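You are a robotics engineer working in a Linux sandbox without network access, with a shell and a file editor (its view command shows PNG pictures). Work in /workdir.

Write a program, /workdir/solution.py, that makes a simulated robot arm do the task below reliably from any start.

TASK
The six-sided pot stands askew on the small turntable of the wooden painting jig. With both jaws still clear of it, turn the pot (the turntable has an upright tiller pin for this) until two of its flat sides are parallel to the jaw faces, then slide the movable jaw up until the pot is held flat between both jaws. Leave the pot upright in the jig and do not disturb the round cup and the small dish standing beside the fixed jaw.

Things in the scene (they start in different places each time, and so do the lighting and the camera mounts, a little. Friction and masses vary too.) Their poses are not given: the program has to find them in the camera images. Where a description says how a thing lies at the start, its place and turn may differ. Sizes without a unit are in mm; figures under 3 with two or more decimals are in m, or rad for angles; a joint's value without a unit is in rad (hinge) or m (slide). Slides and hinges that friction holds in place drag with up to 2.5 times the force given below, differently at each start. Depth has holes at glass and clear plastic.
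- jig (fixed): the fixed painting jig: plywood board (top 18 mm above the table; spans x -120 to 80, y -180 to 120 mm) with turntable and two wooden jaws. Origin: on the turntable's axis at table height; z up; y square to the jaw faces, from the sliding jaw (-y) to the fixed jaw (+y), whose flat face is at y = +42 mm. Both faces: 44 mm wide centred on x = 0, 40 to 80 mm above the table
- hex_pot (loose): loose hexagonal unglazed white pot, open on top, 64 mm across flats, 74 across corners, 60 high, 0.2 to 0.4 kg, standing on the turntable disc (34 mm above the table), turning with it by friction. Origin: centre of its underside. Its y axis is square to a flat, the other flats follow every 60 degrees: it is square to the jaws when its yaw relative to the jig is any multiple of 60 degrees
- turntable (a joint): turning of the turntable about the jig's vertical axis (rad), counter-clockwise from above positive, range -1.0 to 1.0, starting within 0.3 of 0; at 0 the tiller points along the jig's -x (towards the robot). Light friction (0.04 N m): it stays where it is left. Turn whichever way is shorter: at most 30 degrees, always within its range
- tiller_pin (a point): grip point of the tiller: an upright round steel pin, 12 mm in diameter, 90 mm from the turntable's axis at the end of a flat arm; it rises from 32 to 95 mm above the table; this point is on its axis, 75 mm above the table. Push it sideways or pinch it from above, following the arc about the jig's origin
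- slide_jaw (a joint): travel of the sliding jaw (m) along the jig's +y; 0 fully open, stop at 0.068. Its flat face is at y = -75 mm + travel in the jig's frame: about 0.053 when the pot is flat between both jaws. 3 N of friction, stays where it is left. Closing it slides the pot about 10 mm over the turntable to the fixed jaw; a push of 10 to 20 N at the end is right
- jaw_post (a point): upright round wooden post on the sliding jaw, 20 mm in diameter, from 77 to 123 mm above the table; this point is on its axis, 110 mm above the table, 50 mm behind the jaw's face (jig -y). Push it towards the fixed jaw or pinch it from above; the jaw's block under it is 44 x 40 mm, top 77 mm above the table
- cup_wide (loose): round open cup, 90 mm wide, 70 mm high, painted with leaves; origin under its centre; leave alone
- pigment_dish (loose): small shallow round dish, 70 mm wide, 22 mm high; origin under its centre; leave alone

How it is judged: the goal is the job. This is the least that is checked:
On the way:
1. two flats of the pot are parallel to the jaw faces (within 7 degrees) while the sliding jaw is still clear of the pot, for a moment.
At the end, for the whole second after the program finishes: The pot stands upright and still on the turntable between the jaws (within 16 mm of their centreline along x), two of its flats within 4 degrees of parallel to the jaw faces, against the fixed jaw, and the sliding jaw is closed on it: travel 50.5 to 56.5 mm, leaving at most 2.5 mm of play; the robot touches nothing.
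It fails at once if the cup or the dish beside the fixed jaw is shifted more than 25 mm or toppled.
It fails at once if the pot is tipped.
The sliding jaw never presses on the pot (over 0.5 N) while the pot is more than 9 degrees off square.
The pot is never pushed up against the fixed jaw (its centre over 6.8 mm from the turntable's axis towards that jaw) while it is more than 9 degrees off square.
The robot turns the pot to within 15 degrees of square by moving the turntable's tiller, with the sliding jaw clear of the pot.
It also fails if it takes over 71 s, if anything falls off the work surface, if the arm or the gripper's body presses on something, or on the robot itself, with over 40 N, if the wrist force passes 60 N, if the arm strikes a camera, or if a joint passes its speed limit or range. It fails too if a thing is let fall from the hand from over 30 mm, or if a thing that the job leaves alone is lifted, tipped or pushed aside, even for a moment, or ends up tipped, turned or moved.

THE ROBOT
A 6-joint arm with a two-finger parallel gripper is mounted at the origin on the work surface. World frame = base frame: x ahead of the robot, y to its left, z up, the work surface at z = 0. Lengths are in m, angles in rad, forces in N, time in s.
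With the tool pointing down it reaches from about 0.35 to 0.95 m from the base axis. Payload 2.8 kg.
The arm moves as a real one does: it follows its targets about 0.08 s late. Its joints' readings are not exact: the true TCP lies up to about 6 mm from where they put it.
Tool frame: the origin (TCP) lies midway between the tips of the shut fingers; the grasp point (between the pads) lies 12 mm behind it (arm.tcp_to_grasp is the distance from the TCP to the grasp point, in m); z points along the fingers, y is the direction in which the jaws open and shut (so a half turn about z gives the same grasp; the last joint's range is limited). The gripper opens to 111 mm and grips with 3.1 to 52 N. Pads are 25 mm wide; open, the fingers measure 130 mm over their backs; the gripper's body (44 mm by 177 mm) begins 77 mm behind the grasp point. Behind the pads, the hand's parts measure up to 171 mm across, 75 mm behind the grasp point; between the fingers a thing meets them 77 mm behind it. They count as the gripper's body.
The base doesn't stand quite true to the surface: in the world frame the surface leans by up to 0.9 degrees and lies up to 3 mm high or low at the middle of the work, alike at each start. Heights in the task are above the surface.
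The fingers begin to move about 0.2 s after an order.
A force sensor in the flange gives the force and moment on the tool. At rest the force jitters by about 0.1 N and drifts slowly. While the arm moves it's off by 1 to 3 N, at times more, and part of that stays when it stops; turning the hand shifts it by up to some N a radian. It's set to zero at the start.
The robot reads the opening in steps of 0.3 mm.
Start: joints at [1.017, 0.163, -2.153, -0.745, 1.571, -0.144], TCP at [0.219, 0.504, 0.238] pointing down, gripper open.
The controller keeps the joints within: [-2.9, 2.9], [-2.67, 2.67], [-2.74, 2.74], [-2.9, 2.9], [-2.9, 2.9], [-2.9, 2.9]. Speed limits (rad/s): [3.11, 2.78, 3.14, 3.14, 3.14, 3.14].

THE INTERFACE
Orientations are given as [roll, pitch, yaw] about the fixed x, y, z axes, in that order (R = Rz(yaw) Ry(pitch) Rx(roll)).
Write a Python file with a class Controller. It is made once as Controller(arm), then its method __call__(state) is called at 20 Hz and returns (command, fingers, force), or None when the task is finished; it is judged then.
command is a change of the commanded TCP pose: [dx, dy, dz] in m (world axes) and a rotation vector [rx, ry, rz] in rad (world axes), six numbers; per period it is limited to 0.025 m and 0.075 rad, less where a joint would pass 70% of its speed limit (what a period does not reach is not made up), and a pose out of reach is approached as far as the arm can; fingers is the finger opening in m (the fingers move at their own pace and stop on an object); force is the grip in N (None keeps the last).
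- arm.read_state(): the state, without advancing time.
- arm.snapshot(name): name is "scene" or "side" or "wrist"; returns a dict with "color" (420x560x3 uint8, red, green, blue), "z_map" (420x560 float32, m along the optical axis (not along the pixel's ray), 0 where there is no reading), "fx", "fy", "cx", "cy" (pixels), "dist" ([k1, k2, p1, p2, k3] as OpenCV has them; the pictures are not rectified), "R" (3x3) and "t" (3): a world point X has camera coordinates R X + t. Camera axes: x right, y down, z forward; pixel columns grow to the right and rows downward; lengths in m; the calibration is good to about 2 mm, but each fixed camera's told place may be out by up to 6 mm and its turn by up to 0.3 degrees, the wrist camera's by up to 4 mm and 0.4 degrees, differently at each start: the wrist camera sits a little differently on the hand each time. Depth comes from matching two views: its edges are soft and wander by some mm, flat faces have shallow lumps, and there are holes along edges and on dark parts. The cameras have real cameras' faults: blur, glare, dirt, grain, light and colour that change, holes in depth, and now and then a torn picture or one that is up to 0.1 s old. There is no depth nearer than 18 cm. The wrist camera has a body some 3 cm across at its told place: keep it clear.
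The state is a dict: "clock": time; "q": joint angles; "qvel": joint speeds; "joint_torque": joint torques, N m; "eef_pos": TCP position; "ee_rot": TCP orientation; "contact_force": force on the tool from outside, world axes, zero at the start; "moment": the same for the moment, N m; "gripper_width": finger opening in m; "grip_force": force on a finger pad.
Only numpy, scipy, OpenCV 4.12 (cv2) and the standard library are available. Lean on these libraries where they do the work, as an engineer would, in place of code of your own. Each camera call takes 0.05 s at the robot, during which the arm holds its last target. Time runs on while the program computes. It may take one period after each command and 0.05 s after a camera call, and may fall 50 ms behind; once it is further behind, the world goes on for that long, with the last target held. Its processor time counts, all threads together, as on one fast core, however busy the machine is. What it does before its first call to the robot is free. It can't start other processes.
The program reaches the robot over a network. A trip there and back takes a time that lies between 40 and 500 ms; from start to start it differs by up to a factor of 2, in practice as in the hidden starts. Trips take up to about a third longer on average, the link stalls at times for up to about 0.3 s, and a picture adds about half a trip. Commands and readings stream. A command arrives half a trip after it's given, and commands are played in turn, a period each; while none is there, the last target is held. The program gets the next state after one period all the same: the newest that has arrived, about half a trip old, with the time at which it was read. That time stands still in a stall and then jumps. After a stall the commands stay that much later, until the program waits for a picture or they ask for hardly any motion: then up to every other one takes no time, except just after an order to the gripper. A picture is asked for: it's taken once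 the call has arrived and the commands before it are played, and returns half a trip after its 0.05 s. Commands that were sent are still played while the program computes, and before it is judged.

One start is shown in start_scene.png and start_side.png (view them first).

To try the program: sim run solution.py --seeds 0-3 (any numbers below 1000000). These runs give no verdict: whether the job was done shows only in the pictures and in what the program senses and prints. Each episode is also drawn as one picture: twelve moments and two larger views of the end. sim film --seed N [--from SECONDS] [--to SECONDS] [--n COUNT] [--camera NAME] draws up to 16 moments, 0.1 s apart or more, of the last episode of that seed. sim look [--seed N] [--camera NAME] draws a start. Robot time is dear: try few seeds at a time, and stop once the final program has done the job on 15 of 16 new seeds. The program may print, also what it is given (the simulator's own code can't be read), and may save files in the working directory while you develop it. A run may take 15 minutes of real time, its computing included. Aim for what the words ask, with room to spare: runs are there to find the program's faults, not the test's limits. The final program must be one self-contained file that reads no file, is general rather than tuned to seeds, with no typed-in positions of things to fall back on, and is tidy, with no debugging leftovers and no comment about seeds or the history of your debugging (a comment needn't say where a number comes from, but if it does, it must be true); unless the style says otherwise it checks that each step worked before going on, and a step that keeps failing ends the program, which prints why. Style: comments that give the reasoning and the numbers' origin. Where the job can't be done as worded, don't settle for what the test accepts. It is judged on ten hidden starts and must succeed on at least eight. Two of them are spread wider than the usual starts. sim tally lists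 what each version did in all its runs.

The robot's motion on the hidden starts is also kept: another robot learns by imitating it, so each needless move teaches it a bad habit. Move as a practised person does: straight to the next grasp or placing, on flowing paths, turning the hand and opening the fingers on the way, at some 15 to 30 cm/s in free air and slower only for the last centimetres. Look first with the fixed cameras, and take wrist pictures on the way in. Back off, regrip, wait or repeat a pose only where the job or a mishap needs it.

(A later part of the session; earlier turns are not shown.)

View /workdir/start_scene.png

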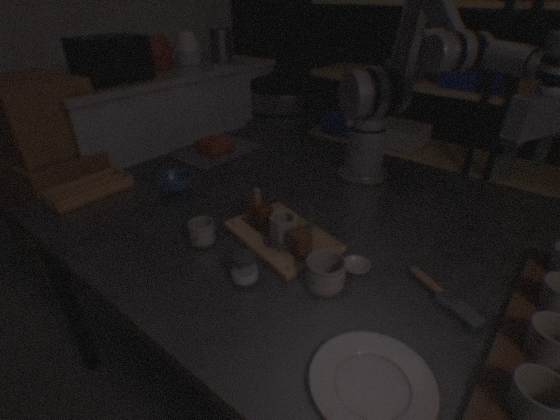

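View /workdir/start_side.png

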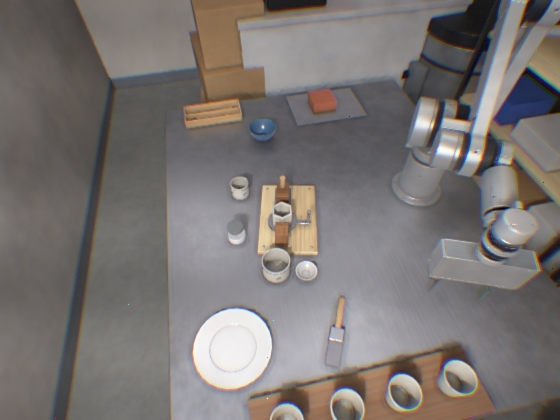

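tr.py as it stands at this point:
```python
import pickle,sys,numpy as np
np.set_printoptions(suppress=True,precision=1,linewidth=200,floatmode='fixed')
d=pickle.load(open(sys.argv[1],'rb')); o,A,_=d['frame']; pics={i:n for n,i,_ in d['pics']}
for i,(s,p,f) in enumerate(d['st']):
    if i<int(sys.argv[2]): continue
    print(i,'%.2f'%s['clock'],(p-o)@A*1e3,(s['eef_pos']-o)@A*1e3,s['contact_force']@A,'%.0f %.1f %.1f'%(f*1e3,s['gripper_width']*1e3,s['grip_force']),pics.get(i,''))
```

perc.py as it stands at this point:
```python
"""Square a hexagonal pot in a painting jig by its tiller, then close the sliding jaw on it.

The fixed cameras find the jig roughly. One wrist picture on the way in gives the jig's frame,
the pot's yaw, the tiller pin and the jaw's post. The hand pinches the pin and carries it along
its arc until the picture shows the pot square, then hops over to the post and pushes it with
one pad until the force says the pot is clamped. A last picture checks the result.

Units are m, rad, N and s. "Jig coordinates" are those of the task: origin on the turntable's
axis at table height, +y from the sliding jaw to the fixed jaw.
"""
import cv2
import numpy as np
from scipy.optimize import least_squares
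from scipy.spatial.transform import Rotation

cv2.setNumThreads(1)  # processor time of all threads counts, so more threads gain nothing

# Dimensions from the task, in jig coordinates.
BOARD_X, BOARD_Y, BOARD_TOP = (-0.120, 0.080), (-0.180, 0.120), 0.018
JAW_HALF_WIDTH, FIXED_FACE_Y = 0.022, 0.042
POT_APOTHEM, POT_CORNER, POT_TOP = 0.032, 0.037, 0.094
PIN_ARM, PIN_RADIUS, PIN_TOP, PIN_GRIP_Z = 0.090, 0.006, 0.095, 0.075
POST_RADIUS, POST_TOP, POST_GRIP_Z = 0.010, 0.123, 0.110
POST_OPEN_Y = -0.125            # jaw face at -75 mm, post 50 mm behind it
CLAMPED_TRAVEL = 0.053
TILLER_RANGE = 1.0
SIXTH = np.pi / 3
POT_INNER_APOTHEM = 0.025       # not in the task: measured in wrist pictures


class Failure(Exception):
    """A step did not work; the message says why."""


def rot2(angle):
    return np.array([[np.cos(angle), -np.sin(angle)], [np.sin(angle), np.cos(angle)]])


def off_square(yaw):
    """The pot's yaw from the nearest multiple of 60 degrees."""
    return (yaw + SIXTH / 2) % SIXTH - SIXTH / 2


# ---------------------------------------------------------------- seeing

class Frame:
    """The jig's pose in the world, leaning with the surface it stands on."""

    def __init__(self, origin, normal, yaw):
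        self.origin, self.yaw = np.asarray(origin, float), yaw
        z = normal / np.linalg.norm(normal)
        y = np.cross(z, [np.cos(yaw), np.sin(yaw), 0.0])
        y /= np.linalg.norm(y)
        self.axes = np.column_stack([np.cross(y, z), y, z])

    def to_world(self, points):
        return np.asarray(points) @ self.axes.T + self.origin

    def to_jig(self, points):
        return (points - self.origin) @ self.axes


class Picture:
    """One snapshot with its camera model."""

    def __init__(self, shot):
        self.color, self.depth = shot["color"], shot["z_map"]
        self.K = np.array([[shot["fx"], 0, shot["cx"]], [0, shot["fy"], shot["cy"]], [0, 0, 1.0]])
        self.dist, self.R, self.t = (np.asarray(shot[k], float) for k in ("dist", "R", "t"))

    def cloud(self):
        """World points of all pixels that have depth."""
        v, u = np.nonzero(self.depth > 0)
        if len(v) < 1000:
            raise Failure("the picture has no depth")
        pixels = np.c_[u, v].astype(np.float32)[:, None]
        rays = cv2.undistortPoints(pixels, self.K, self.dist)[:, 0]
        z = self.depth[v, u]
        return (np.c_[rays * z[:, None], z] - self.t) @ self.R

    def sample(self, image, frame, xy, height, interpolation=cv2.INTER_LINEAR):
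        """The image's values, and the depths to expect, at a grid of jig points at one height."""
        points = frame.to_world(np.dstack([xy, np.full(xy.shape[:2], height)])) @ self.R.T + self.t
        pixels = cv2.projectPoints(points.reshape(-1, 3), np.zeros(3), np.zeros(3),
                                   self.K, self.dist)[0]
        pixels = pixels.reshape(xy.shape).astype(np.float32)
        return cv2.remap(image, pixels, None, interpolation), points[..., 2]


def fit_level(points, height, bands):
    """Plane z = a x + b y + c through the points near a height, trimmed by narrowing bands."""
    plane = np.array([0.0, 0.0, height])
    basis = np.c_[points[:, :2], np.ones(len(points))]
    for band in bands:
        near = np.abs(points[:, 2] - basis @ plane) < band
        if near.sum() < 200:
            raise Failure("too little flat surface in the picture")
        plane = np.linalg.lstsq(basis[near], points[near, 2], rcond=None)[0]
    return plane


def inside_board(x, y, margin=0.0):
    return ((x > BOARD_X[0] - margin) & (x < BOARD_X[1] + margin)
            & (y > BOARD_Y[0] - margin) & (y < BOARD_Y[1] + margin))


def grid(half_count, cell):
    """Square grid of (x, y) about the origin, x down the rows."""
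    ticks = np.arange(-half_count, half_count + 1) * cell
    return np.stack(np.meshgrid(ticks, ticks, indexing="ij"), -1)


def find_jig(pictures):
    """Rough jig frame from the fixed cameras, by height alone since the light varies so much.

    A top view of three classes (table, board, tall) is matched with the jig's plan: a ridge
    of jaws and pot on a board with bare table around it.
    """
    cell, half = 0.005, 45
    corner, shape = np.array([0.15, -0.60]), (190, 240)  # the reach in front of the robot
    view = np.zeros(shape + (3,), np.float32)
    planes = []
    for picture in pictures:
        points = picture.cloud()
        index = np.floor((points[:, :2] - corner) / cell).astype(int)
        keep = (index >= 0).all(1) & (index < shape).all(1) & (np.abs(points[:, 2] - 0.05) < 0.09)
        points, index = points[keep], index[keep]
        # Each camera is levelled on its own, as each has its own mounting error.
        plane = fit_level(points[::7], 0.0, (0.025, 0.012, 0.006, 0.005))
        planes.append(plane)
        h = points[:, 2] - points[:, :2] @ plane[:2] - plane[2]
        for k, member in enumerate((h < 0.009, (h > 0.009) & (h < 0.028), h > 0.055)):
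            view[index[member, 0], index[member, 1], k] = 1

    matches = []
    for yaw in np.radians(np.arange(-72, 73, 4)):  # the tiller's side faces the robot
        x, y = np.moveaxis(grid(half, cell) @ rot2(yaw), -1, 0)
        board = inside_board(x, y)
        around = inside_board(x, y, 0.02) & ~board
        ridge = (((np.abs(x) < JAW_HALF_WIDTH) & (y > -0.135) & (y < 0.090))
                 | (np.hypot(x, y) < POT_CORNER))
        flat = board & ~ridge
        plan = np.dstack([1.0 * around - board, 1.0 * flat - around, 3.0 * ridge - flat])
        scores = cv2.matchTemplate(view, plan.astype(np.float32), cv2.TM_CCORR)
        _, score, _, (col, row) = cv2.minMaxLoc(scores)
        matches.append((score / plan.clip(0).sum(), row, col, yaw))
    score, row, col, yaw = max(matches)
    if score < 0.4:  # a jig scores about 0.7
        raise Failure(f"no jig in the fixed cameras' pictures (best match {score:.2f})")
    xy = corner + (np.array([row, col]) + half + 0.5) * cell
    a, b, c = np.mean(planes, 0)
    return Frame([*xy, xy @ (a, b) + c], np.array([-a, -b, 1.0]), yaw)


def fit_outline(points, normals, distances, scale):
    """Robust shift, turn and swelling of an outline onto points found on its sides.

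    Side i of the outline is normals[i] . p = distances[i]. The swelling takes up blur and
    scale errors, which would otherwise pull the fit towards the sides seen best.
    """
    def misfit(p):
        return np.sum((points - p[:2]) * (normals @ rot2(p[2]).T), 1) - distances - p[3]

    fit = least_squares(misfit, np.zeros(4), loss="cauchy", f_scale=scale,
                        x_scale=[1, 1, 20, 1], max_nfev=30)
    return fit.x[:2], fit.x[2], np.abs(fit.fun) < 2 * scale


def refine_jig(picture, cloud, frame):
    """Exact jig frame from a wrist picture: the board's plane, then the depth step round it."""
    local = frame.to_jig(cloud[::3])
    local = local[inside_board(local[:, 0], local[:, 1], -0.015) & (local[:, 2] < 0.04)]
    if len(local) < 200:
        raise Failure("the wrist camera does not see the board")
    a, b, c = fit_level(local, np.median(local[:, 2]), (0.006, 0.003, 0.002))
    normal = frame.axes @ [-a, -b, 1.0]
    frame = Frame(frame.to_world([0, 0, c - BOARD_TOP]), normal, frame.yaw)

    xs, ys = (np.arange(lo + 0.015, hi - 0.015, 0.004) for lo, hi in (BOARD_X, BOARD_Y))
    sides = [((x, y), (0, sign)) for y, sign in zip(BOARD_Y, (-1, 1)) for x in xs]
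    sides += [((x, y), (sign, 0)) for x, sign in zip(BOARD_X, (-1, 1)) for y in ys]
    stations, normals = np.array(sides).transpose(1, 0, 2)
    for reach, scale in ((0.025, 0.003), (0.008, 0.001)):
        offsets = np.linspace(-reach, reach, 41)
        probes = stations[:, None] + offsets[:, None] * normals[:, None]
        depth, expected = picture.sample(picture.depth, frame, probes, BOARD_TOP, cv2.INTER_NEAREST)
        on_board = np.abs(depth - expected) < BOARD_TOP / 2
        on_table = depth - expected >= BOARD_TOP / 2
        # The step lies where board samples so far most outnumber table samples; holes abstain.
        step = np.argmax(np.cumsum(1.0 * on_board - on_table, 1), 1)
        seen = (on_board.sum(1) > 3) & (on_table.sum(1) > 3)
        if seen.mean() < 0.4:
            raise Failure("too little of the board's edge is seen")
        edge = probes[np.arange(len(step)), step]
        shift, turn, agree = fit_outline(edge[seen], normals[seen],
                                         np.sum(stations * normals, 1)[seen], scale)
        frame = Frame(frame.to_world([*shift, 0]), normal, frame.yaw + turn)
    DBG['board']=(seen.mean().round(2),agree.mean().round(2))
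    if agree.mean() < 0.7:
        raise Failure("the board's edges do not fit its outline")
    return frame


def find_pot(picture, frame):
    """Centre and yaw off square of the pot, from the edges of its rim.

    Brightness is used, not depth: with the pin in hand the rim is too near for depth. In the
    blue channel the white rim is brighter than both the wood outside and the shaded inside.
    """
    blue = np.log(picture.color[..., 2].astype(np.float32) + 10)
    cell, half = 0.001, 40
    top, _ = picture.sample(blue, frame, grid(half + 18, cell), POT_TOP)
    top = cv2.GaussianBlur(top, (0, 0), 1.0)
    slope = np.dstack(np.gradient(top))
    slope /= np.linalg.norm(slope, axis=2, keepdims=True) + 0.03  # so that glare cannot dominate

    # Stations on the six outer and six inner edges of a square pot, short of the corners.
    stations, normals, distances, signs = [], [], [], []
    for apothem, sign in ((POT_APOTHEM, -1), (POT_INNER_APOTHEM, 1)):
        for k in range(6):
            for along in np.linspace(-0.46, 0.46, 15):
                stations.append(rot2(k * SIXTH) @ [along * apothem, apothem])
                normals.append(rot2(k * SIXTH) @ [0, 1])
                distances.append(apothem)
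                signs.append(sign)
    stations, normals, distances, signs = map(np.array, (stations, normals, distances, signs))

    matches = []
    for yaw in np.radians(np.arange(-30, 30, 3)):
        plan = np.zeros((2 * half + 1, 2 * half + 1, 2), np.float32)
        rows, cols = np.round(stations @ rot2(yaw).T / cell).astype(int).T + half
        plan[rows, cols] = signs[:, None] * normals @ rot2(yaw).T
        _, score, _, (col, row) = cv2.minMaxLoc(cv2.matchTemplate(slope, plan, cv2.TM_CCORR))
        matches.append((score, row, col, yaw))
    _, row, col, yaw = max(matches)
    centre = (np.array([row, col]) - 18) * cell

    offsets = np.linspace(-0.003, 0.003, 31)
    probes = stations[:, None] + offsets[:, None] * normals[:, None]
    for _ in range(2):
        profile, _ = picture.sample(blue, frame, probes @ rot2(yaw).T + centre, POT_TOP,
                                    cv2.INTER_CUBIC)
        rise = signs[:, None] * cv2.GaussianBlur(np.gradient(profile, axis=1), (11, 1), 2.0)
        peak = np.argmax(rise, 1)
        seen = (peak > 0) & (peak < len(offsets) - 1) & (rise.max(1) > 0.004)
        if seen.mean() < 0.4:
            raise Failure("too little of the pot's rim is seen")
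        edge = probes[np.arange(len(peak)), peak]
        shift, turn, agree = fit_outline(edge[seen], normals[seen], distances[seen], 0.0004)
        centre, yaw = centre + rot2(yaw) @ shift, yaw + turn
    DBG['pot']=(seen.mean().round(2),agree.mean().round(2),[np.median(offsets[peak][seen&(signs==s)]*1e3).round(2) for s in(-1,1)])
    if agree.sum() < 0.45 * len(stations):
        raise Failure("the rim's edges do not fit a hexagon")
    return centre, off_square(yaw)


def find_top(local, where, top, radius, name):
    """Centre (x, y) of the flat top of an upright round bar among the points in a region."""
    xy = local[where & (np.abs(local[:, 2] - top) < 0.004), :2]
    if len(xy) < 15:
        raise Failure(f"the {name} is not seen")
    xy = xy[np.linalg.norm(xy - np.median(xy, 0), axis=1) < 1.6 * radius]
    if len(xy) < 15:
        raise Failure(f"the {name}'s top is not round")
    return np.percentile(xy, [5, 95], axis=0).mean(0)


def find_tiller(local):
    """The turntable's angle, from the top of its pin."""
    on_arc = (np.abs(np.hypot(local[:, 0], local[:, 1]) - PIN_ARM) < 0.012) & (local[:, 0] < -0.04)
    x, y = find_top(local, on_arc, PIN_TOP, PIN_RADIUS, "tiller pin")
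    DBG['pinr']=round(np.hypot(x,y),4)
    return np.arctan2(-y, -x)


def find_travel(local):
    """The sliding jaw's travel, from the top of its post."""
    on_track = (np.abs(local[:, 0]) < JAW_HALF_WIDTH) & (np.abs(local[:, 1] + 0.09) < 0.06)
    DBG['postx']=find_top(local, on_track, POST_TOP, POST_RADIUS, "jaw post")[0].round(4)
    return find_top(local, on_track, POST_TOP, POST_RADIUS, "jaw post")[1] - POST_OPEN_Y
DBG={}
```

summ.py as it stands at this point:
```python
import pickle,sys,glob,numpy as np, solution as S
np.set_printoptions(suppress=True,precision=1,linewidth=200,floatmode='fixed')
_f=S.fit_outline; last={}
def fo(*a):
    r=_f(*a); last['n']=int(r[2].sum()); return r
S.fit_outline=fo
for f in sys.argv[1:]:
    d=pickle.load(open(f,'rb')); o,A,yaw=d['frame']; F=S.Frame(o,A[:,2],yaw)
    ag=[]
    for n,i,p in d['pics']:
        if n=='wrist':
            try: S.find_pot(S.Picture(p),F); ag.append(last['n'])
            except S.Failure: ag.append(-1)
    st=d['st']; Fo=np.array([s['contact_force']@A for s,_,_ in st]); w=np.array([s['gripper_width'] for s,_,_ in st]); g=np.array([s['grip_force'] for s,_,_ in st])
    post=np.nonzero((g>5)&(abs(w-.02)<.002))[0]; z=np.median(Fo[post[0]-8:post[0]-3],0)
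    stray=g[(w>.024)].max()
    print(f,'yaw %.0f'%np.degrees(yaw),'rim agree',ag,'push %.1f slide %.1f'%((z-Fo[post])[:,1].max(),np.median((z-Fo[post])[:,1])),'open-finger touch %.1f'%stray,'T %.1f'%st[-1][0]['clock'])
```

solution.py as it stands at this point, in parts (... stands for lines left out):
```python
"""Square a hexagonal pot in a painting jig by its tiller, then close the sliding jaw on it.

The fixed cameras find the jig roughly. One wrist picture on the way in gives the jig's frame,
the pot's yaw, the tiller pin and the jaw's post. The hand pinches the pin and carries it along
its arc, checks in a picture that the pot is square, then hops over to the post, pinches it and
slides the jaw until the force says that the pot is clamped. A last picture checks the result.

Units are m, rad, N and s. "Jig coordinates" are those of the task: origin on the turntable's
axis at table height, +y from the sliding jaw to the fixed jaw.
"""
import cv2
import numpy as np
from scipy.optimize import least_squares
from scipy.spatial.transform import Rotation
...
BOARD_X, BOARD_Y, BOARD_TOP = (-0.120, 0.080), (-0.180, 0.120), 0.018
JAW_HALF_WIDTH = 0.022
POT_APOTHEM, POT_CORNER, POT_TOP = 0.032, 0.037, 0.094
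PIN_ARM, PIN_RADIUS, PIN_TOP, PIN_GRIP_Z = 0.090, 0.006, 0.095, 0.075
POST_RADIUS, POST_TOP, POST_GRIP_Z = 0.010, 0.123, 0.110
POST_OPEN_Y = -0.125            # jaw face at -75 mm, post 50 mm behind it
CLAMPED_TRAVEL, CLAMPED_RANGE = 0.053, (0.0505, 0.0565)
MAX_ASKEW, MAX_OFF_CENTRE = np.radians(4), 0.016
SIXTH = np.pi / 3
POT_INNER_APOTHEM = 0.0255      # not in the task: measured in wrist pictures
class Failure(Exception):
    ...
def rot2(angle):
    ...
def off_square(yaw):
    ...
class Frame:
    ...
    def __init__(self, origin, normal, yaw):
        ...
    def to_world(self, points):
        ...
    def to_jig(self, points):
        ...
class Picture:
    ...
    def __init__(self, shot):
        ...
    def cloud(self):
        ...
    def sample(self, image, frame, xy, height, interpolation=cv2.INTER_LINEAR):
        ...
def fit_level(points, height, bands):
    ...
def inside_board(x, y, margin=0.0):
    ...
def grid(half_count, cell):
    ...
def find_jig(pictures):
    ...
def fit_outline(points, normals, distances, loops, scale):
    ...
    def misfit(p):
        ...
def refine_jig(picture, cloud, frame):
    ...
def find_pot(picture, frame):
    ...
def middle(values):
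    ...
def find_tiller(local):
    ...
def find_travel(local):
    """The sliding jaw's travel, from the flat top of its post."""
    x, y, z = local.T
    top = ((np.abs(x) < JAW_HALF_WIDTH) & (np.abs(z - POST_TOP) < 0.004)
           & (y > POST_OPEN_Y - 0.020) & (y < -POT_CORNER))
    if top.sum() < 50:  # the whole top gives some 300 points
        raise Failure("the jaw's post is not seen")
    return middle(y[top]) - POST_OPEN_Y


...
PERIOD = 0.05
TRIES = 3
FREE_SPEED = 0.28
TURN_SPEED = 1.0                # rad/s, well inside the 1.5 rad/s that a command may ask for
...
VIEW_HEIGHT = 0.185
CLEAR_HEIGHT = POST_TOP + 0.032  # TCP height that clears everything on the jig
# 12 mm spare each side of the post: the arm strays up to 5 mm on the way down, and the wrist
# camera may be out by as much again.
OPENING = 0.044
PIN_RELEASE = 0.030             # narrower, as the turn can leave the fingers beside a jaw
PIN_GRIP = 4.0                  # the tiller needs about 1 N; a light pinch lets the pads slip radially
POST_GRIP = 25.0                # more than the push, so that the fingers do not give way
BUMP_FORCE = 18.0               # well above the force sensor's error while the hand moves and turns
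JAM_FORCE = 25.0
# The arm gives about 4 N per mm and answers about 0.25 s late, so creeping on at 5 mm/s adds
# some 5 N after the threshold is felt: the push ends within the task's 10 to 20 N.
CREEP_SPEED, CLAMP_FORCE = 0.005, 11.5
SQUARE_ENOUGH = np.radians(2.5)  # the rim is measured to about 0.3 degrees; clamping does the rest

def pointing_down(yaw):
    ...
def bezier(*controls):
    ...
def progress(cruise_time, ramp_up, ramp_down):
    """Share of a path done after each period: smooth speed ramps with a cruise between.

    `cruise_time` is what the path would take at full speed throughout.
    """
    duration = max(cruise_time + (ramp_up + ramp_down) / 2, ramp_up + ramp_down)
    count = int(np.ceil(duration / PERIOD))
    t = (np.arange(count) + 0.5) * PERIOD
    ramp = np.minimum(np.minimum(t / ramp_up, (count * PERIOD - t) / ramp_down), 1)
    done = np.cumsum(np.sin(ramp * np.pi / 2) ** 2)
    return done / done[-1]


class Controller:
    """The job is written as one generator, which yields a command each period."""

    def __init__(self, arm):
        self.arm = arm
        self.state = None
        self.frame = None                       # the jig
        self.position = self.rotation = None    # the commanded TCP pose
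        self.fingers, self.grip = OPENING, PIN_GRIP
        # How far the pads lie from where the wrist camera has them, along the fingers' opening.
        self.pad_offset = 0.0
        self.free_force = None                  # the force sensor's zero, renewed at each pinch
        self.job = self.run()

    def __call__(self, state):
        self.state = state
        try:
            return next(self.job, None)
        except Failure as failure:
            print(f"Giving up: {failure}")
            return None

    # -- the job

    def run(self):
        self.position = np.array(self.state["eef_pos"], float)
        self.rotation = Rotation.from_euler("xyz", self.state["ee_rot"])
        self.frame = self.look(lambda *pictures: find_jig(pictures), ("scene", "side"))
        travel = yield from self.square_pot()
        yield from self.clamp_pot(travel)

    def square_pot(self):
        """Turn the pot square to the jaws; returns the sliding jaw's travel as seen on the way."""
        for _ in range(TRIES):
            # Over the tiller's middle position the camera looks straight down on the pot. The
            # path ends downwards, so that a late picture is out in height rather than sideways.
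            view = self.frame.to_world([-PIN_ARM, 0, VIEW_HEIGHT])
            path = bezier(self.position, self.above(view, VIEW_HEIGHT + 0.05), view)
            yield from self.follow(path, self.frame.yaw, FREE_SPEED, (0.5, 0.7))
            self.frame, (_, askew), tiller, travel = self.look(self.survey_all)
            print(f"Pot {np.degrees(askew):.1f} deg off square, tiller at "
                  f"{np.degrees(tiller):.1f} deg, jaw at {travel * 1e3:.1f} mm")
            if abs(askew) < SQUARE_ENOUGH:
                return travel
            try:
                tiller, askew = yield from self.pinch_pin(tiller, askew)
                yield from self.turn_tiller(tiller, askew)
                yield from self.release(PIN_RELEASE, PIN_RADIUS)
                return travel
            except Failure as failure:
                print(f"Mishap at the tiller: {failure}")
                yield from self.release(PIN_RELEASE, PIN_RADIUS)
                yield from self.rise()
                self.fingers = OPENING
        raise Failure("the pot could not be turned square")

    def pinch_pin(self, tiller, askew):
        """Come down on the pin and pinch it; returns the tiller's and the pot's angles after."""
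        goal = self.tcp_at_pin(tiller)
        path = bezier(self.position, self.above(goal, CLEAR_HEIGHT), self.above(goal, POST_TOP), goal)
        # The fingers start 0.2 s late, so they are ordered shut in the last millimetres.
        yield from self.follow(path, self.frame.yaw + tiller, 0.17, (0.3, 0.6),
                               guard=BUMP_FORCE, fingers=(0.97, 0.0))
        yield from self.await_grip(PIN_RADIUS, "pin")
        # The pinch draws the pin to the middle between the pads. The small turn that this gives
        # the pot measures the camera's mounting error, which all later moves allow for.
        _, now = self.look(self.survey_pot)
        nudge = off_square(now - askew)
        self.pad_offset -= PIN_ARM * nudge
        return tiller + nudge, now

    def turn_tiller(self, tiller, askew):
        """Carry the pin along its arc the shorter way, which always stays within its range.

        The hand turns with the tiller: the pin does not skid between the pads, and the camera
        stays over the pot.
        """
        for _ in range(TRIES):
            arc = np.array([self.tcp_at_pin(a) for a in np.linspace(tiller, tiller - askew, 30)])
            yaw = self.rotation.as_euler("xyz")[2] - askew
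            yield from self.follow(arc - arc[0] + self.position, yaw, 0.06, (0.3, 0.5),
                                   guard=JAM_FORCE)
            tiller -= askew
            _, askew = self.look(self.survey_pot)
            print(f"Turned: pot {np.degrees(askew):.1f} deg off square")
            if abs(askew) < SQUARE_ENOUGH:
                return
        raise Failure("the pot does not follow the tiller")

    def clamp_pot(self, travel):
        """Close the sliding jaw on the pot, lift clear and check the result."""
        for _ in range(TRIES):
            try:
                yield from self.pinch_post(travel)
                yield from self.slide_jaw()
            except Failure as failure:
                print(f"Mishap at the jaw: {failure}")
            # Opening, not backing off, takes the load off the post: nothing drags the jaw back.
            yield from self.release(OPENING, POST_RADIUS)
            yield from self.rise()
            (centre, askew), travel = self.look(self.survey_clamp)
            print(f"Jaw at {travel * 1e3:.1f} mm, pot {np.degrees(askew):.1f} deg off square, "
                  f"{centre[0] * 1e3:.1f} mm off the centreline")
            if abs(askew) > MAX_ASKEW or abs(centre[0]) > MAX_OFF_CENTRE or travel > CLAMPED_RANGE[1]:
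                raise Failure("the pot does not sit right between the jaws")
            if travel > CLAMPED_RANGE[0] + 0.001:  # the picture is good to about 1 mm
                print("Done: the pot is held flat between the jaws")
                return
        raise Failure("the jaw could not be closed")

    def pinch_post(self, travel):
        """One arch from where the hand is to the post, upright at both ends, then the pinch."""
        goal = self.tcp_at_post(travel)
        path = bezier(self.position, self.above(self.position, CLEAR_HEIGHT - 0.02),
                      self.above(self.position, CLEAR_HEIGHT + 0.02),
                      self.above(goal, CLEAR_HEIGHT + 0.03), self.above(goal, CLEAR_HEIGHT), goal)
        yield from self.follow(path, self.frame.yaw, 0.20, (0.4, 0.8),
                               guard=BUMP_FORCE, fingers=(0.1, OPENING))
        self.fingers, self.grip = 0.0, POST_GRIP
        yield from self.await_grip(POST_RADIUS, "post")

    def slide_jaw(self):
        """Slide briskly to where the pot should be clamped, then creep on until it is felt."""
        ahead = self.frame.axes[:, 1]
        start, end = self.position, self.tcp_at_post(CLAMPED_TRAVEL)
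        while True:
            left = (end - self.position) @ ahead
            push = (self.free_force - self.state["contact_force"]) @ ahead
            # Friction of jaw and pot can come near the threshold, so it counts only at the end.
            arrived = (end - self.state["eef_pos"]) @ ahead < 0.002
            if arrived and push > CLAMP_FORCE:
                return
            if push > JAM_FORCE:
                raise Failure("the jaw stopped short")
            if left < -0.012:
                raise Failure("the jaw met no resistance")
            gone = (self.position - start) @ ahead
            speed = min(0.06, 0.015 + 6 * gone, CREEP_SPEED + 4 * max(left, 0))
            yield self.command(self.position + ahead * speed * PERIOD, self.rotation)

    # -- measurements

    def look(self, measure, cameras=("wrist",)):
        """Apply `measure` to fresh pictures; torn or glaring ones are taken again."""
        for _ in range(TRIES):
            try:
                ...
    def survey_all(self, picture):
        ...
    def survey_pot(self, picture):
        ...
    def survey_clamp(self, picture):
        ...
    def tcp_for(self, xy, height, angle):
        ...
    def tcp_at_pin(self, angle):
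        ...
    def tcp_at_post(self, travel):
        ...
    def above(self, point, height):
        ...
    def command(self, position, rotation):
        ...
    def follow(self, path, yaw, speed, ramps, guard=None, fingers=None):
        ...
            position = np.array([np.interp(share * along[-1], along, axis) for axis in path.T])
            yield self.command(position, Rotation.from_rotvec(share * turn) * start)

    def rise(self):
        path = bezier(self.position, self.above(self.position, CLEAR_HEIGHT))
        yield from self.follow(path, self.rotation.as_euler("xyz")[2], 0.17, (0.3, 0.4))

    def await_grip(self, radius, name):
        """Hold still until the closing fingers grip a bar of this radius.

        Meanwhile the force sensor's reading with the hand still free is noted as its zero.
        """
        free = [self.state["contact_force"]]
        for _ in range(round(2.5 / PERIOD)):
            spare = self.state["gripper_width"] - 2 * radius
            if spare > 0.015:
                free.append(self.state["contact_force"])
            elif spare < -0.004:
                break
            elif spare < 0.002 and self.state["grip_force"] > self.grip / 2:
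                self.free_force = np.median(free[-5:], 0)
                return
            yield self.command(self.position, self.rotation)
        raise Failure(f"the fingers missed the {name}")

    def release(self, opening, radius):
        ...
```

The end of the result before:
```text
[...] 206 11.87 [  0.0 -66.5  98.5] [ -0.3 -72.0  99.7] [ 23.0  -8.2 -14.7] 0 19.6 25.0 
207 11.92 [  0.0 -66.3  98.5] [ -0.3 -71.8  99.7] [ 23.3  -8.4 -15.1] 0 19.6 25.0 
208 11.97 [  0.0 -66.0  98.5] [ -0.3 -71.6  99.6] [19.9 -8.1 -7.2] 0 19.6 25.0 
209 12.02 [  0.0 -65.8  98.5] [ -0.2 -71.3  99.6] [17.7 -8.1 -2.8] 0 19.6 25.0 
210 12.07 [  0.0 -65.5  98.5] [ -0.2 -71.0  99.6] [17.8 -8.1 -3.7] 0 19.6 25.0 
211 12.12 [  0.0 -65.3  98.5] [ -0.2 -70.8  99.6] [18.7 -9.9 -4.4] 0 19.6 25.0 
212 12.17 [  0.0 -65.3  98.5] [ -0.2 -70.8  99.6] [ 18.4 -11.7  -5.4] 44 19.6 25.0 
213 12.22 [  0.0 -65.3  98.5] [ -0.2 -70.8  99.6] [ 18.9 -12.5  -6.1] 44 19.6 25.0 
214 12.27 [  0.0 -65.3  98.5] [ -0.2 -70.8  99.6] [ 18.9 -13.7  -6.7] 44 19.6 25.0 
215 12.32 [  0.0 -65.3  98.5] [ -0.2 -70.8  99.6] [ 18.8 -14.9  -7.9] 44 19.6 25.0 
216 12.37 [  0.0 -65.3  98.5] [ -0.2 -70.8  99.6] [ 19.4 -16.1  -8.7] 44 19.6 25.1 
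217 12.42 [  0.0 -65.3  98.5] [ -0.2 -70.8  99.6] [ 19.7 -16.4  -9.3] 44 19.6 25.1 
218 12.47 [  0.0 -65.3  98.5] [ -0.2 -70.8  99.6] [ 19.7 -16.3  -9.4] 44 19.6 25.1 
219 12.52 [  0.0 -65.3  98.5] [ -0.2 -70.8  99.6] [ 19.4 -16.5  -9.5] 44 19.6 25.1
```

```bash
cd /workdir; python - <<'E'
s=open('solution.py').read()
def rep(a,b):
    global s
    assert s.count(a)==1,a
    s=s.replace(a,b)
rep('''then hops over to the post, pinches it and
slides the jaw until the force says that the pot is clamped. A last picture checks the result.''','''then hops over to the post and pushes it
with one pad until the force says that the pot is clamped. A last picture checks the result.''')
rep('''POST_GRIP = 25.0                # more than the push, so that the fingers do not give way
''','''# The post is caged, not pinched: the slide and a firm pinch together would lock the arm, and its
# small errors would load the pads crosswise. The cage also keeps the front finger off the pot.
POST_CAGE = 0.026
BRACE_FORCE = 45.0              # more than the push, so that the pushing finger does not give way
''')
rep("        self.free_force = None                  # the force sensor's zero, renewed at each pinch\n","")
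rep('''        yield from self.await_grip(PIN_RADIUS, "pin")
''','''        yield from self.wait_for(lambda: self.state["grip_force"] > PIN_GRIP / 2
                                 or self.state["gripper_width"] < PIN_RADIUS)
        if abs(self.state["gripper_width"] - 2 * PIN_RADIUS) > 0.004:
            raise Failure("the fingers missed the pin")
''')
rep('''                yield from self.pinch_post(travel)
''','''                yield from self.straddle_post(travel)
''')
rep('''            # Opening, not backing off, takes the load off the post: nothing drags the jaw back.
            yield from self.release(OPENING, POST_RADIUS)
''','''            # The arm is sprung by some millimetres. Its target goes back to where it really is
            # while the fingers open, so that the pad does not rub up the post.
            self.fingers = OPENING
            yield from self.follow(bezier(self.position, self.state["eef_pos"]), self.frame.yaw,
                                   0.05, (0.15, 0.15))
            yield from self.release(OPENING, POST_CAGE)
''')
s=s.replace("self.release(PIN_RELEASE, PIN_RADIUS)","self.release(PIN_RELEASE, 2 * PIN_RADIUS)")
a=s.index('    def pinch_post'); b=s.index('    # -- measurements')
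s=s[:a]+'''    def straddle_post(self, travel):
        """One arch from where the hand is to the post, upright at both ends."""
        goal = self.tcp_at_post(travel)
        path = bezier(self.position, self.above(self.position, CLEAR_HEIGHT - 0.02),
                      self.above(self.position, CLEAR_HEIGHT + 0.02),
                      self.above(goal, CLEAR_HEIGHT + 0.03), self.above(goal, CLEAR_HEIGHT), goal)
        yield from self.follow(path, self.frame.yaw, 0.20, (0.4, 0.8),
                               guard=BUMP_FORCE, fingers=(0.1, OPENING))

    def slide_jaw(self):
        """Push briskly to where the pot should be clamped, then creep on until it is felt."""
        self.fingers, self.grip = POST_CAGE, BRACE_FORCE
        ahead, start = self.frame.axes[:, 1], self.position
        end = self.tcp_at_post(CLAMPED_TRAVEL + POST_CAGE / 2 - POST_RADIUS)
        free = [self.state["contact_force"]]
        while True:
            # The sensor's zero wanders; it is taken afresh until the pad reaches the post.
            gone = (self.position - start) @ ahead
            if gone < 0.02 and self.state["grip_force"] < 0.3:
                free.append(self.state["contact_force"])
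            push = (np.median(free[-5:], 0) - self.state["contact_force"]) @ ahead
            # Friction of jaw and pot can come near the threshold, so it counts only at the end.
            short = (end - self.state["eef_pos"]) @ ahead
            if short < 0.002 and push > CLAMP_FORCE:
                return
            if push > JAM_FORCE:
                raise Failure("the jaw stopped short")
            # Against the friction, the target runs at least 2 mm ahead of the hand.
            left = (end - self.position) @ ahead + 0.002
            if short < -0.006 or left < -0.015:
                raise Failure("the jaw met no resistance")
            speed = min(0.06, 0.01 + 5 * gone, CREEP_SPEED + 4 * max(left, 0))
            yield self.command(self.position + ahead * speed * PERIOD, self.rotation)

'''+s[b:]
s=s[:s.index('    def await_grip')]+'''    def wait_for(self, fingers_done):
        """Hold still until the fingers have done what they were told."""
        for _ in range(round(2.5 / PERIOD)):  # they need about 0.5 s, the link's delay included
            if fingers_done():
                return
            yield self.command(self.position, self.rotation)
        raise Failure("the fingers do not answer")

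    def release(self, opening, held):
        """Open the fingers and wait until they are seen to have left the width `held`."""
        self.fingers = opening
        yield from self.wait_for(lambda: self.state["gripper_width"] > held + 0.002)
'''
rep("# the whole top gives some 300 points","# the whole top gives some 400 points")
open('solution.py','w').write(s)
t=open('summ.py').read()
t=t.replace("(g>5)&(abs(w-.02)<.002)","(g>.5)&(np.array([f for _,_,f in st])!=0)&(abs(w-.026)<.002)&(np.arange(len(w))>len(w)*.6)").replace("stray=g[(w>.024)].max()","stray=g[(w>.04)].max()")
open('summ.py','w').write(t)
E
rm data/r_*; cat solution.py tail.py > dev.py; sim run dev.py --seeds 3-5; python summ.py data/r_*;python tr.py data/r_0.591_0.029.pkl 110
```

```text
seed 3: ran (13.7 s, 0.23 s of it while the program computed)
  peaks (forces smoothed over 0.04 s; joint_speed as a share of its limit): {'wrist_N': 21.11, 'joint_speed': 0.24}
  printed:
    Pot 17.5 deg off square, tiller at -13.8 deg, jaw at 6.7 mm
    Turned: pot 0.2 deg off square
    Jaw at 53.2 mm, pot -0.1 deg off square, -2.1 mm off the centreline
    Done: the pot is held flat between the jaws
    data/r_0.591_0.029.pkl
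seed 4: ran (13.25 s, 0.2 s of it while the program computed)
  peaks (forces smoothed over 0.04 s; joint_speed as a share of its limit): {'wrist_N': 17.21, 'joint_speed': 0.29}
  printed:
    Pot -28.7 deg off square, tiller at 4.0 deg, jaw at 6.1 mm
    Turned: pot -1.1 deg off square
    Jaw at 53.6 mm, pot -0.2 deg off square, 0.6 mm off the centreline
    Done: the pot is held flat between the jaws
    data/r_0.546_0.132.pkl
seed 5: ran (13.68 s, 0.19 s of it while the program computed)
  peaks (forces smoothed over 0.04 s; joint_speed as a share of its limit): {'wrist_N': 17.07, 'joint_speed': 0.34}
  printed:
    Pot -14.1 deg off square, tiller at -15.2 deg, jaw at 5.6 mm
    Turned: pot -1.6 deg off square
    Jaw at 53.3 mm, pot 0.0 deg off square, -1.4 mm off the centreline
    Done: the pot is held flat between the jaws
    data/r_0.522_0.040.pkl
seed 3 drawn, picture: /workdir/pics/film_21_3.png
seed 4 drawn, picture: /workdir/pics/film_21_4.png
seed 5 drawn, picture: /workdir/pics/film_21_5.png
3 run
data/r_0.522_0.040.pkl yaw -9 rim agree [140, 160, 167, 170] push 17.7 slide 8.4 open-finger touch 0.0 T 12.0
data/r_0.546_0.132.pkl yaw -17 rim agree [140, 154, 156, 172] push 16.6 slide 7.5 open-finger touch 0.0 T 11.6
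data/r_0.591_0.029.pkl yaw 3 rim agree [135, 172, 160, 174] push 18.3 slide 5.3 open-finger touch 0.0 T 12.0
110 7.12 [-77.2  46.3  63.5] [-78.6  47.3  64.7] [-5.8  0.2  3.5] 30 12.1 4.0 
111 7.17 [-77.2  46.3  63.5] [-78.6  47.3  64.7] [-5.8  0.0  3.5] 30 12.1 4.0 
112 7.21 [-77.2  46.3  63.5] [-78.5  47.2  64.7] [-0.9 -2.0 -0.4] 30 13.5 0.0 
113 7.27 [-77.2  46.3  63.6] [-77.8  47.1  65.1] [-0.8 -2.3 -0.6] 30 18.8 0.0 
114 7.32 [-77.2  46.3  64.4] [-77.2  47.1  65.2] [-1.1 -2.1 -1.0] 30 24.3 0.0 
115 7.32 [-77.2  46.3  66.6] [-77.2  47.1  65.2] [-1.1 -2.1 -1.0] 30 24.3 0.0 
116 7.42 [-77.2  46.3  70.6] [-77.1  47.1  64.8] [-1.0 -1.9 -0.9] 30 29.3 0.0 
117 7.47 [-77.1  46.2  76.5] [-77.1  47.1  64.5] [-0.9 -2.0 -1.0] 30 29.8 0.0 
118 7.52 [-77.0  46.0  84.2] [-77.2  47.1  64.2] [-0.7 -2.2 -1.3] 30 29.8 0.0 
119 7.57 [-76.7  45.3  93.2] [-77.2  47.1  64.1] [-0.5 -2.3 -1.1] 44 30.1 0.0 
120 7.62 [-76.0  43.8 102.9] [-77.3  47.1  63.9] [-0.5 -2.2 -0.6] 44 30.1 0.0 
121 7.66 [-74.8  41.2 112.4] [-77.9  47.1  63.4] [-0.2 -2.1 -0.3] 44 30.1 0.0 
122 7.72 [-73.0  37.4 121.3] [-79.5  47.2  62.7] [-0.3 -2.3 -1.3] 44 30.1 0.0 
123 7.77 [-70.6  32.3 129.4] [-80.7  47.3  64.5] [-0.5 -2.2 -2.3] 44 30.1 0.0 
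124 7.82 [-67.7  26.1 136.6] [-81.2  47.4  69.3] [-0.6 -2.6 -1.4] 44 30.1 0.0 
125 7.87 [-64.4  19.0 142.7] [-80.9  47.5  76.9] [-0.4 -2.6 -1.2] 44 30.1 0.0 
126 7.92 [-60.8  11.4 147.8] [-80.1  47.6  86.5] [-0.8 -1.9 -0.8] 44 30.1 0.0 
127 7.97 [-57.0   3.3 152.1] [-78.7  47.3  97.3] [-0.6 -1.4 -1.1] 44 30.1 0.0 
128 8.02 [-53.1  -5.1 155.6] [-76.6  45.6 108.5] [-0.9 -1.8  0.3] 44 30.9 0.0 
129 8.07 [-49.1 -13.7 158.4] [-74.0  42.2 119.1] [-0.1 -1.2 -0.6] 44 35.1 0.0 
130 8.12 [-45.0 -22.4 160.6] [-71.1  37.5 128.5] [-0.1 -1.9  0.2] 44 40.0 0.0 
131 8.17 [-40.9 -31.3 162.2] [-67.8  31.4 136.5] [-0.6 -1.9 -0.7] 44 42.8 0.0 
132 8.21 [-36.7 -40.2 163.3] [-64.9  25.6 142.0] [-1.6 -1.6 -1.2] 44 43.3 0.0 
133 8.26 [-32.5 -49.1 163.8] [-61.3  18.1 147.3] [-1.6 -0.5 -0.2] 44 43.9 0.0 
134 8.32 [-28.4 -58.1 163.7] [-57.0   8.6 152.1] [-0.5 -1.8 -0.1] 44 43.9 0.0 
135 8.37 [-24.2 -67.0 163.0] [-53.1   0.2 155.2] [-0.7 -1.6  0.2] 44 43.9 0.0 
136 8.42 [-20.0 -75.9 161.6] [-49.2  -8.4 157.8] [-0.9 -2.0 -1.6] 44 43.9 0.0 
137 8.47 [-16.0 -84.6 159.4] [-44.9 -17.2 160.8] [ 0.1 -1.5 -0.7] 44 43.9 0.0 
138 8.52 [-12.0 -93.0 156.1] [-40.2 -26.1 164.1] [ 1.2 -1.5 -0.4] 44 43.9 0.0 
139 8.57 [  -8.4 -100.8  151.5] [-35.6 -35.1 166.6] [ 0.9 -0.8 -0.7] 44 43.9 0.0 
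140 8.62 [  -5.3 -107.3  145.7] [-31.1 -44.1 167.9] [-0.7 -1.3 -0.1] 44 43.9 0.0 
141 8.67 [  -3.0 -112.3  138.8] [-26.8 -53.1 168.0] [-0.6 -1.0  0.1] 44 43.9 0.0 
142 8.72 [  -1.5 -115.4  131.6] [-22.6 -62.0 167.2] [-0.5 -1.4 -1.3] 44 43.9 0.0 
143 8.76 [  -0.7 -117.2  124.6] [-19.1 -69.4 166.0] [ 0.1 -1.1 -0.7] 44 43.9 0.0 
144 8.81 [  -0.3 -118.1  118.3] [-15.0 -78.1 163.8] [ 0.0 -1.9  0.3] 44 43.9 0.0 
145 8.87 [  -0.1 -118.5  112.8] [-11.2 -87.7 159.4] [-1.0 -1.8 -0.4] 44 43.9 0.0 
146 8.92 [  -0.0 -118.7  108.4] [ -8.7 -95.2 153.9] [ 0.1 -2.0 -0.8] 44 43.9 0.0 
147 8.96 [  -0.0 -118.7  104.9] [  -6.2 -100.8  149.0] [ 0.9 -2.1 -0.3] 44 43.9 0.0 
148 9.02 [  -0.0 -118.7  102.3] [  -3.3 -106.9  141.1] [ 0.6 -1.6 -0.4] 44 43.9 0.0 
149 9.07 [  -0.0 -118.7  100.4] [  -2.0 -110.3  133.3] [ 1.0 -1.2 -0.4] 44 43.9 0.0 
150 9.12 [  -0.0 -118.7   99.3] [  -1.5 -112.2  125.3] [ 0.9 -2.0 -1.0] 44 43.9 0.0 
151 9.17 [  -0.0 -118.7   98.7] [  -0.9 -113.2  118.5] [ 0.6 -1.3 -0.2] 44 43.9 0.0 
152 9.22 [  -0.0 -118.7   98.5] [  -0.1 -113.7  113.0] [-0.4 -1.1 -0.5] 44 43.9 0.0 
153 9.27 [   0.0 -118.7   98.5] [   1.0 -114.3  109.1] [-0.7 -1.4 -1.0] 44 43.9 0.0 
154 9.32 [   0.0 -118.2   98.5] [   1.9 -115.2  106.2] [-0.3 -1.6 -0.8] 26 43.9 0.0 
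155 9.36 [   0.0 -117.6   98.5] [   2.5 -115.9  104.5] [-0.5 -1.3 -0.5] 26 43.9 0.0 
156 9.41 [   0.0 -116.8   98.5] [   2.9 -116.8  103.0] [ 0.0 -1.5 -0.9] 26 43.9 0.0 
157 9.47 [   0.0 -115.9   98.5] [   2.7 -117.5  101.8] [-0.2 -1.6 -0.1] 26 43.9 0.0 
158 9.51 [   0.0 -114.6   98.5] [   2.2 -117.8  101.1] [ 0.7 -1.5 -0.2] 26 43.9 0.0 
159 9.57 [   0.0 -113.1   98.5] [   1.7 -118.0  100.6] [ 0.5 -1.7  0.0] 26 43.9 0.0 
160 9.62 [   0.0 -111.2   98.5] [   1.4 -117.9  100.5] [ 0.3 -1.5  0.0] 26 43.9 0.0 
161 9.66 [   0.0 -108.8   98.5] [   1.1 -117.8  100.3] [ 0.4 -1.2 -0.2] 26 43.9 0.0 
162 9.72 [   0.0 -105.8   98.5] [   0.7 -117.7  100.0] [ 0.4 -1.5  0.0] 26 43.1 0.0 
163 9.76 [   0.0 -102.8   98.5] [   0.4 -117.6   99.9] [ 0.4 -1.5  0.2] 26 39.7 0.0 
164 9.82 [  0.0 -99.8  98.5] [  -0.0 -117.4   99.6] [ 0.8 -1.3 -0.4] 26 33.7 0.0 
165 9.87 [  0.0 -96.8  98.5] [  -0.3 -116.8   99.3] [ 0.0 -1.8 -0.5] 26 28.7 0.0 
166 9.92 [  0.0 -93.8  98.5] [  -0.4 -115.2   99.1] [-1.6 -6.8  2.4] 26 27.0 2.4 
167 9.97 [  0.0 -90.8  98.5] [  -0.2 -112.7   99.0] [-1.3 -7.1  3.0] 26 26.5 2.2 
168 10.02 [  0.0 -87.8  98.5] [  -0.2 -109.3   98.6] [-0.4 -5.9  3.4] 26 26.2 2.3 
169 10.07 [  0.0 -84.8  98.5] [  -0.1 -105.5   98.2] [ 0.1 -5.8  3.0] 26 26.2 2.4 
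170 10.11 [  0.0 -81.8  98.5] [  -0.2 -102.2   97.7] [ 0.4 -6.1  3.4] 26 25.9 2.3 
171 10.17 [  0.0 -78.8  98.5] [ -0.3 -97.8  97.1] [ 0.7 -6.2  3.4] 26 25.9 2.3 
172 10.22 [  0.0 -76.3  98.5] [ -0.5 -94.2  96.6] [ 0.7 -6.7  2.8] 26 25.9 2.3 
173 10.27 [  0.0 -74.3  98.5] [ -0.5 -90.9  96.5] [ 1.4 -7.2  2.2] 26 25.9 2.2 
174 10.32 [  0.0 -72.7  98.5] [ -0.6 -87.5  96.6] [ 2.8 -6.6 -3.2] 26 25.9 2.2 
175 10.36 [  0.0 -71.4  98.5] [ -0.8 -84.9  96.7] [ 2.0 -6.9 -4.1] 26 25.9 2.2 
176 10.41 [  0.0 -70.4  98.5] [ -1.0 -81.7  96.9] [ 1.7 -5.8 -4.8] 26 25.9 2.2 
177 10.47 [  0.0 -69.5  98.5] [ -1.1 -78.3  97.0] [ 0.7 -6.5 -4.6] 26 25.9 2.3 
178 10.51 [  0.0 -68.9  98.5] [ -1.1 -76.1  97.2] [-0.7 -6.3 -4.3] 26 25.9 2.4 
179 10.57 [  0.0 -68.3  98.5] [ -1.1 -73.6  97.3] [-0.9 -5.9 -5.1] 26 25.9 2.3 
180 10.62 [  0.0 -67.9  98.5] [ -1.0 -71.9  97.5] [-1.5 -6.7 -4.8] 26 25.9 2.2 
181 10.66 [  0.0 -67.6  98.5] [ -0.8 -70.9  97.7] [-1.1 -6.2 -4.7] 26 25.9 2.2 
182 10.72 [  0.0 -67.3  98.5] [ -0.6 -69.8  98.1] [-0.9 -6.6 -5.0] 26 25.9 2.1 
183 10.77 [  0.0 -67.1  98.5] [ -0.4 -69.1  98.4] [-1.2 -6.4 -4.6] 26 25.9 2.1 
184 10.82 [  0.0 -66.8  98.5] [ -0.3 -68.8  98.5] [ -0.0 -12.9  -8.5] 26 25.9 5.4 
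185 10.87 [ -0.0 -66.8  98.5] [ -0.3 -68.7  98.5] [  1.3 -15.6 -10.2] 44 26.2 6.8 
186 10.92 [ -0.1 -67.2  98.5] [ -0.3 -68.7  98.5] [  1.4 -16.1 -10.1] 44 26.2 7.0 
187 10.97 [ -0.2 -67.8  98.5] [ -0.3 -68.7  98.5] [  1.7 -17.5 -10.5] 44 26.2 7.8 
188 11.02 [ -0.3 -68.3  98.5] [ -0.3 -68.6  98.5] [  1.9 -19.0 -10.8] 44 26.2 8.5 
189 11.07 [ -0.3 -68.7  98.5] [ -0.3 -68.6  98.5] [  2.4 -19.1 -11.4] 44 26.2 8.6 
190 11.12 [ -0.3 -68.7  98.5] [ -0.3 -68.6  98.5] [  3.0 -19.8 -11.7] 44 26.2 8.9 
191 11.17 [ -0.3 -68.7  98.5] [ -0.3 -68.6  98.5] [  2.9 -19.6 -11.6] 44 26.2 8.9 
192 11.22 [ -0.3 -68.7  98.5] [ -0.3 -68.6  98.5] [  2.7 -19.7 -12.0] 44 26.2 8.8 
193 11.27 [ -0.3 -68.7  98.5] [ -0.3 -68.3  98.5] [-0.5 -7.9 -7.1] 44 27.0 3.2 
194 11.32 [ -0.3 -68.7  98.7] [  0.3 -67.4  98.9] [-0.6 -1.6 -1.7] 44 31.2 0.0 
195 11.37 [ -0.3 -68.7  99.8] [  0.6 -67.4  99.3] [ 0.1 -1.2 -0.6] 44 36.7 0.0 
196 11.42 [ -0.3 -68.7 102.8] [  0.6 -67.5  99.5] [-0.0 -1.8 -1.0] 44 41.4 0.0 
197 11.47 [ -0.3 -68.7 107.9] [  0.7 -67.5  99.7] [-0.3 -1.4 -1.3] 44 43.1 0.0 
198 11.52 [ -0.3 -68.7 114.8] [  0.7 -67.5  99.7] [-0.1 -1.5 -1.6] 44 43.6 0.0 
199 11.57 [ -0.3 -68.7 122.7] [  0.7 -67.5  99.8] [-0.5 -1.4 -1.4] 44 43.9 0.0 
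200 11.62 [ -0.3 -68.7 130.7] [  0.8 -67.5 100.0] [-0.2 -1.6 -1.4] 44 43.9 0.0 
201 11.67 [ -0.3 -68.7 138.1] [  1.2 -67.6 101.3] [-0.0 -1.7 -2.1] 44 43.9 0.0 
202 11.71 [ -0.3 -68.7 144.4] [  1.1 -67.5 103.0] [-0.1 -1.2 -1.0] 44 43.9 0.0 
203 11.77 [ -0.3 -68.7 149.2] [ -0.8 -67.0 106.4] [-0.3 -2.1 -2.0] 44 43.9 0.0 
204 11.82 [ -0.3 -68.7 152.4] [ -2.3 -66.5 111.8] [-0.3 -1.6 -2.8] 44 43.9 0.0 
205 11.87 [ -0.3 -68.7 154.2] [ -3.7 -66.0 119.0] [ 1.0 -1.1 -2.8] 44 43.9 0.0 
206 11.91 [ -0.3 -68.7 154.9] [ -4.0 -65.8 126.1] [ 0.7 -1.5 -1.7] 44 43.9 0.0 
207 11.97 [ -0.3 -68.7 155.0] [ -3.3 -65.8 136.5] [ 0.1 -1.5 -1.2] 44 43.9 0.0 
208 12.02 [ -0.3 -68.7 155.0] [ -2.5 -65.9 144.4] [ 0.1 -1.7 -0.7] 44 43.9 0.0 wrist
```

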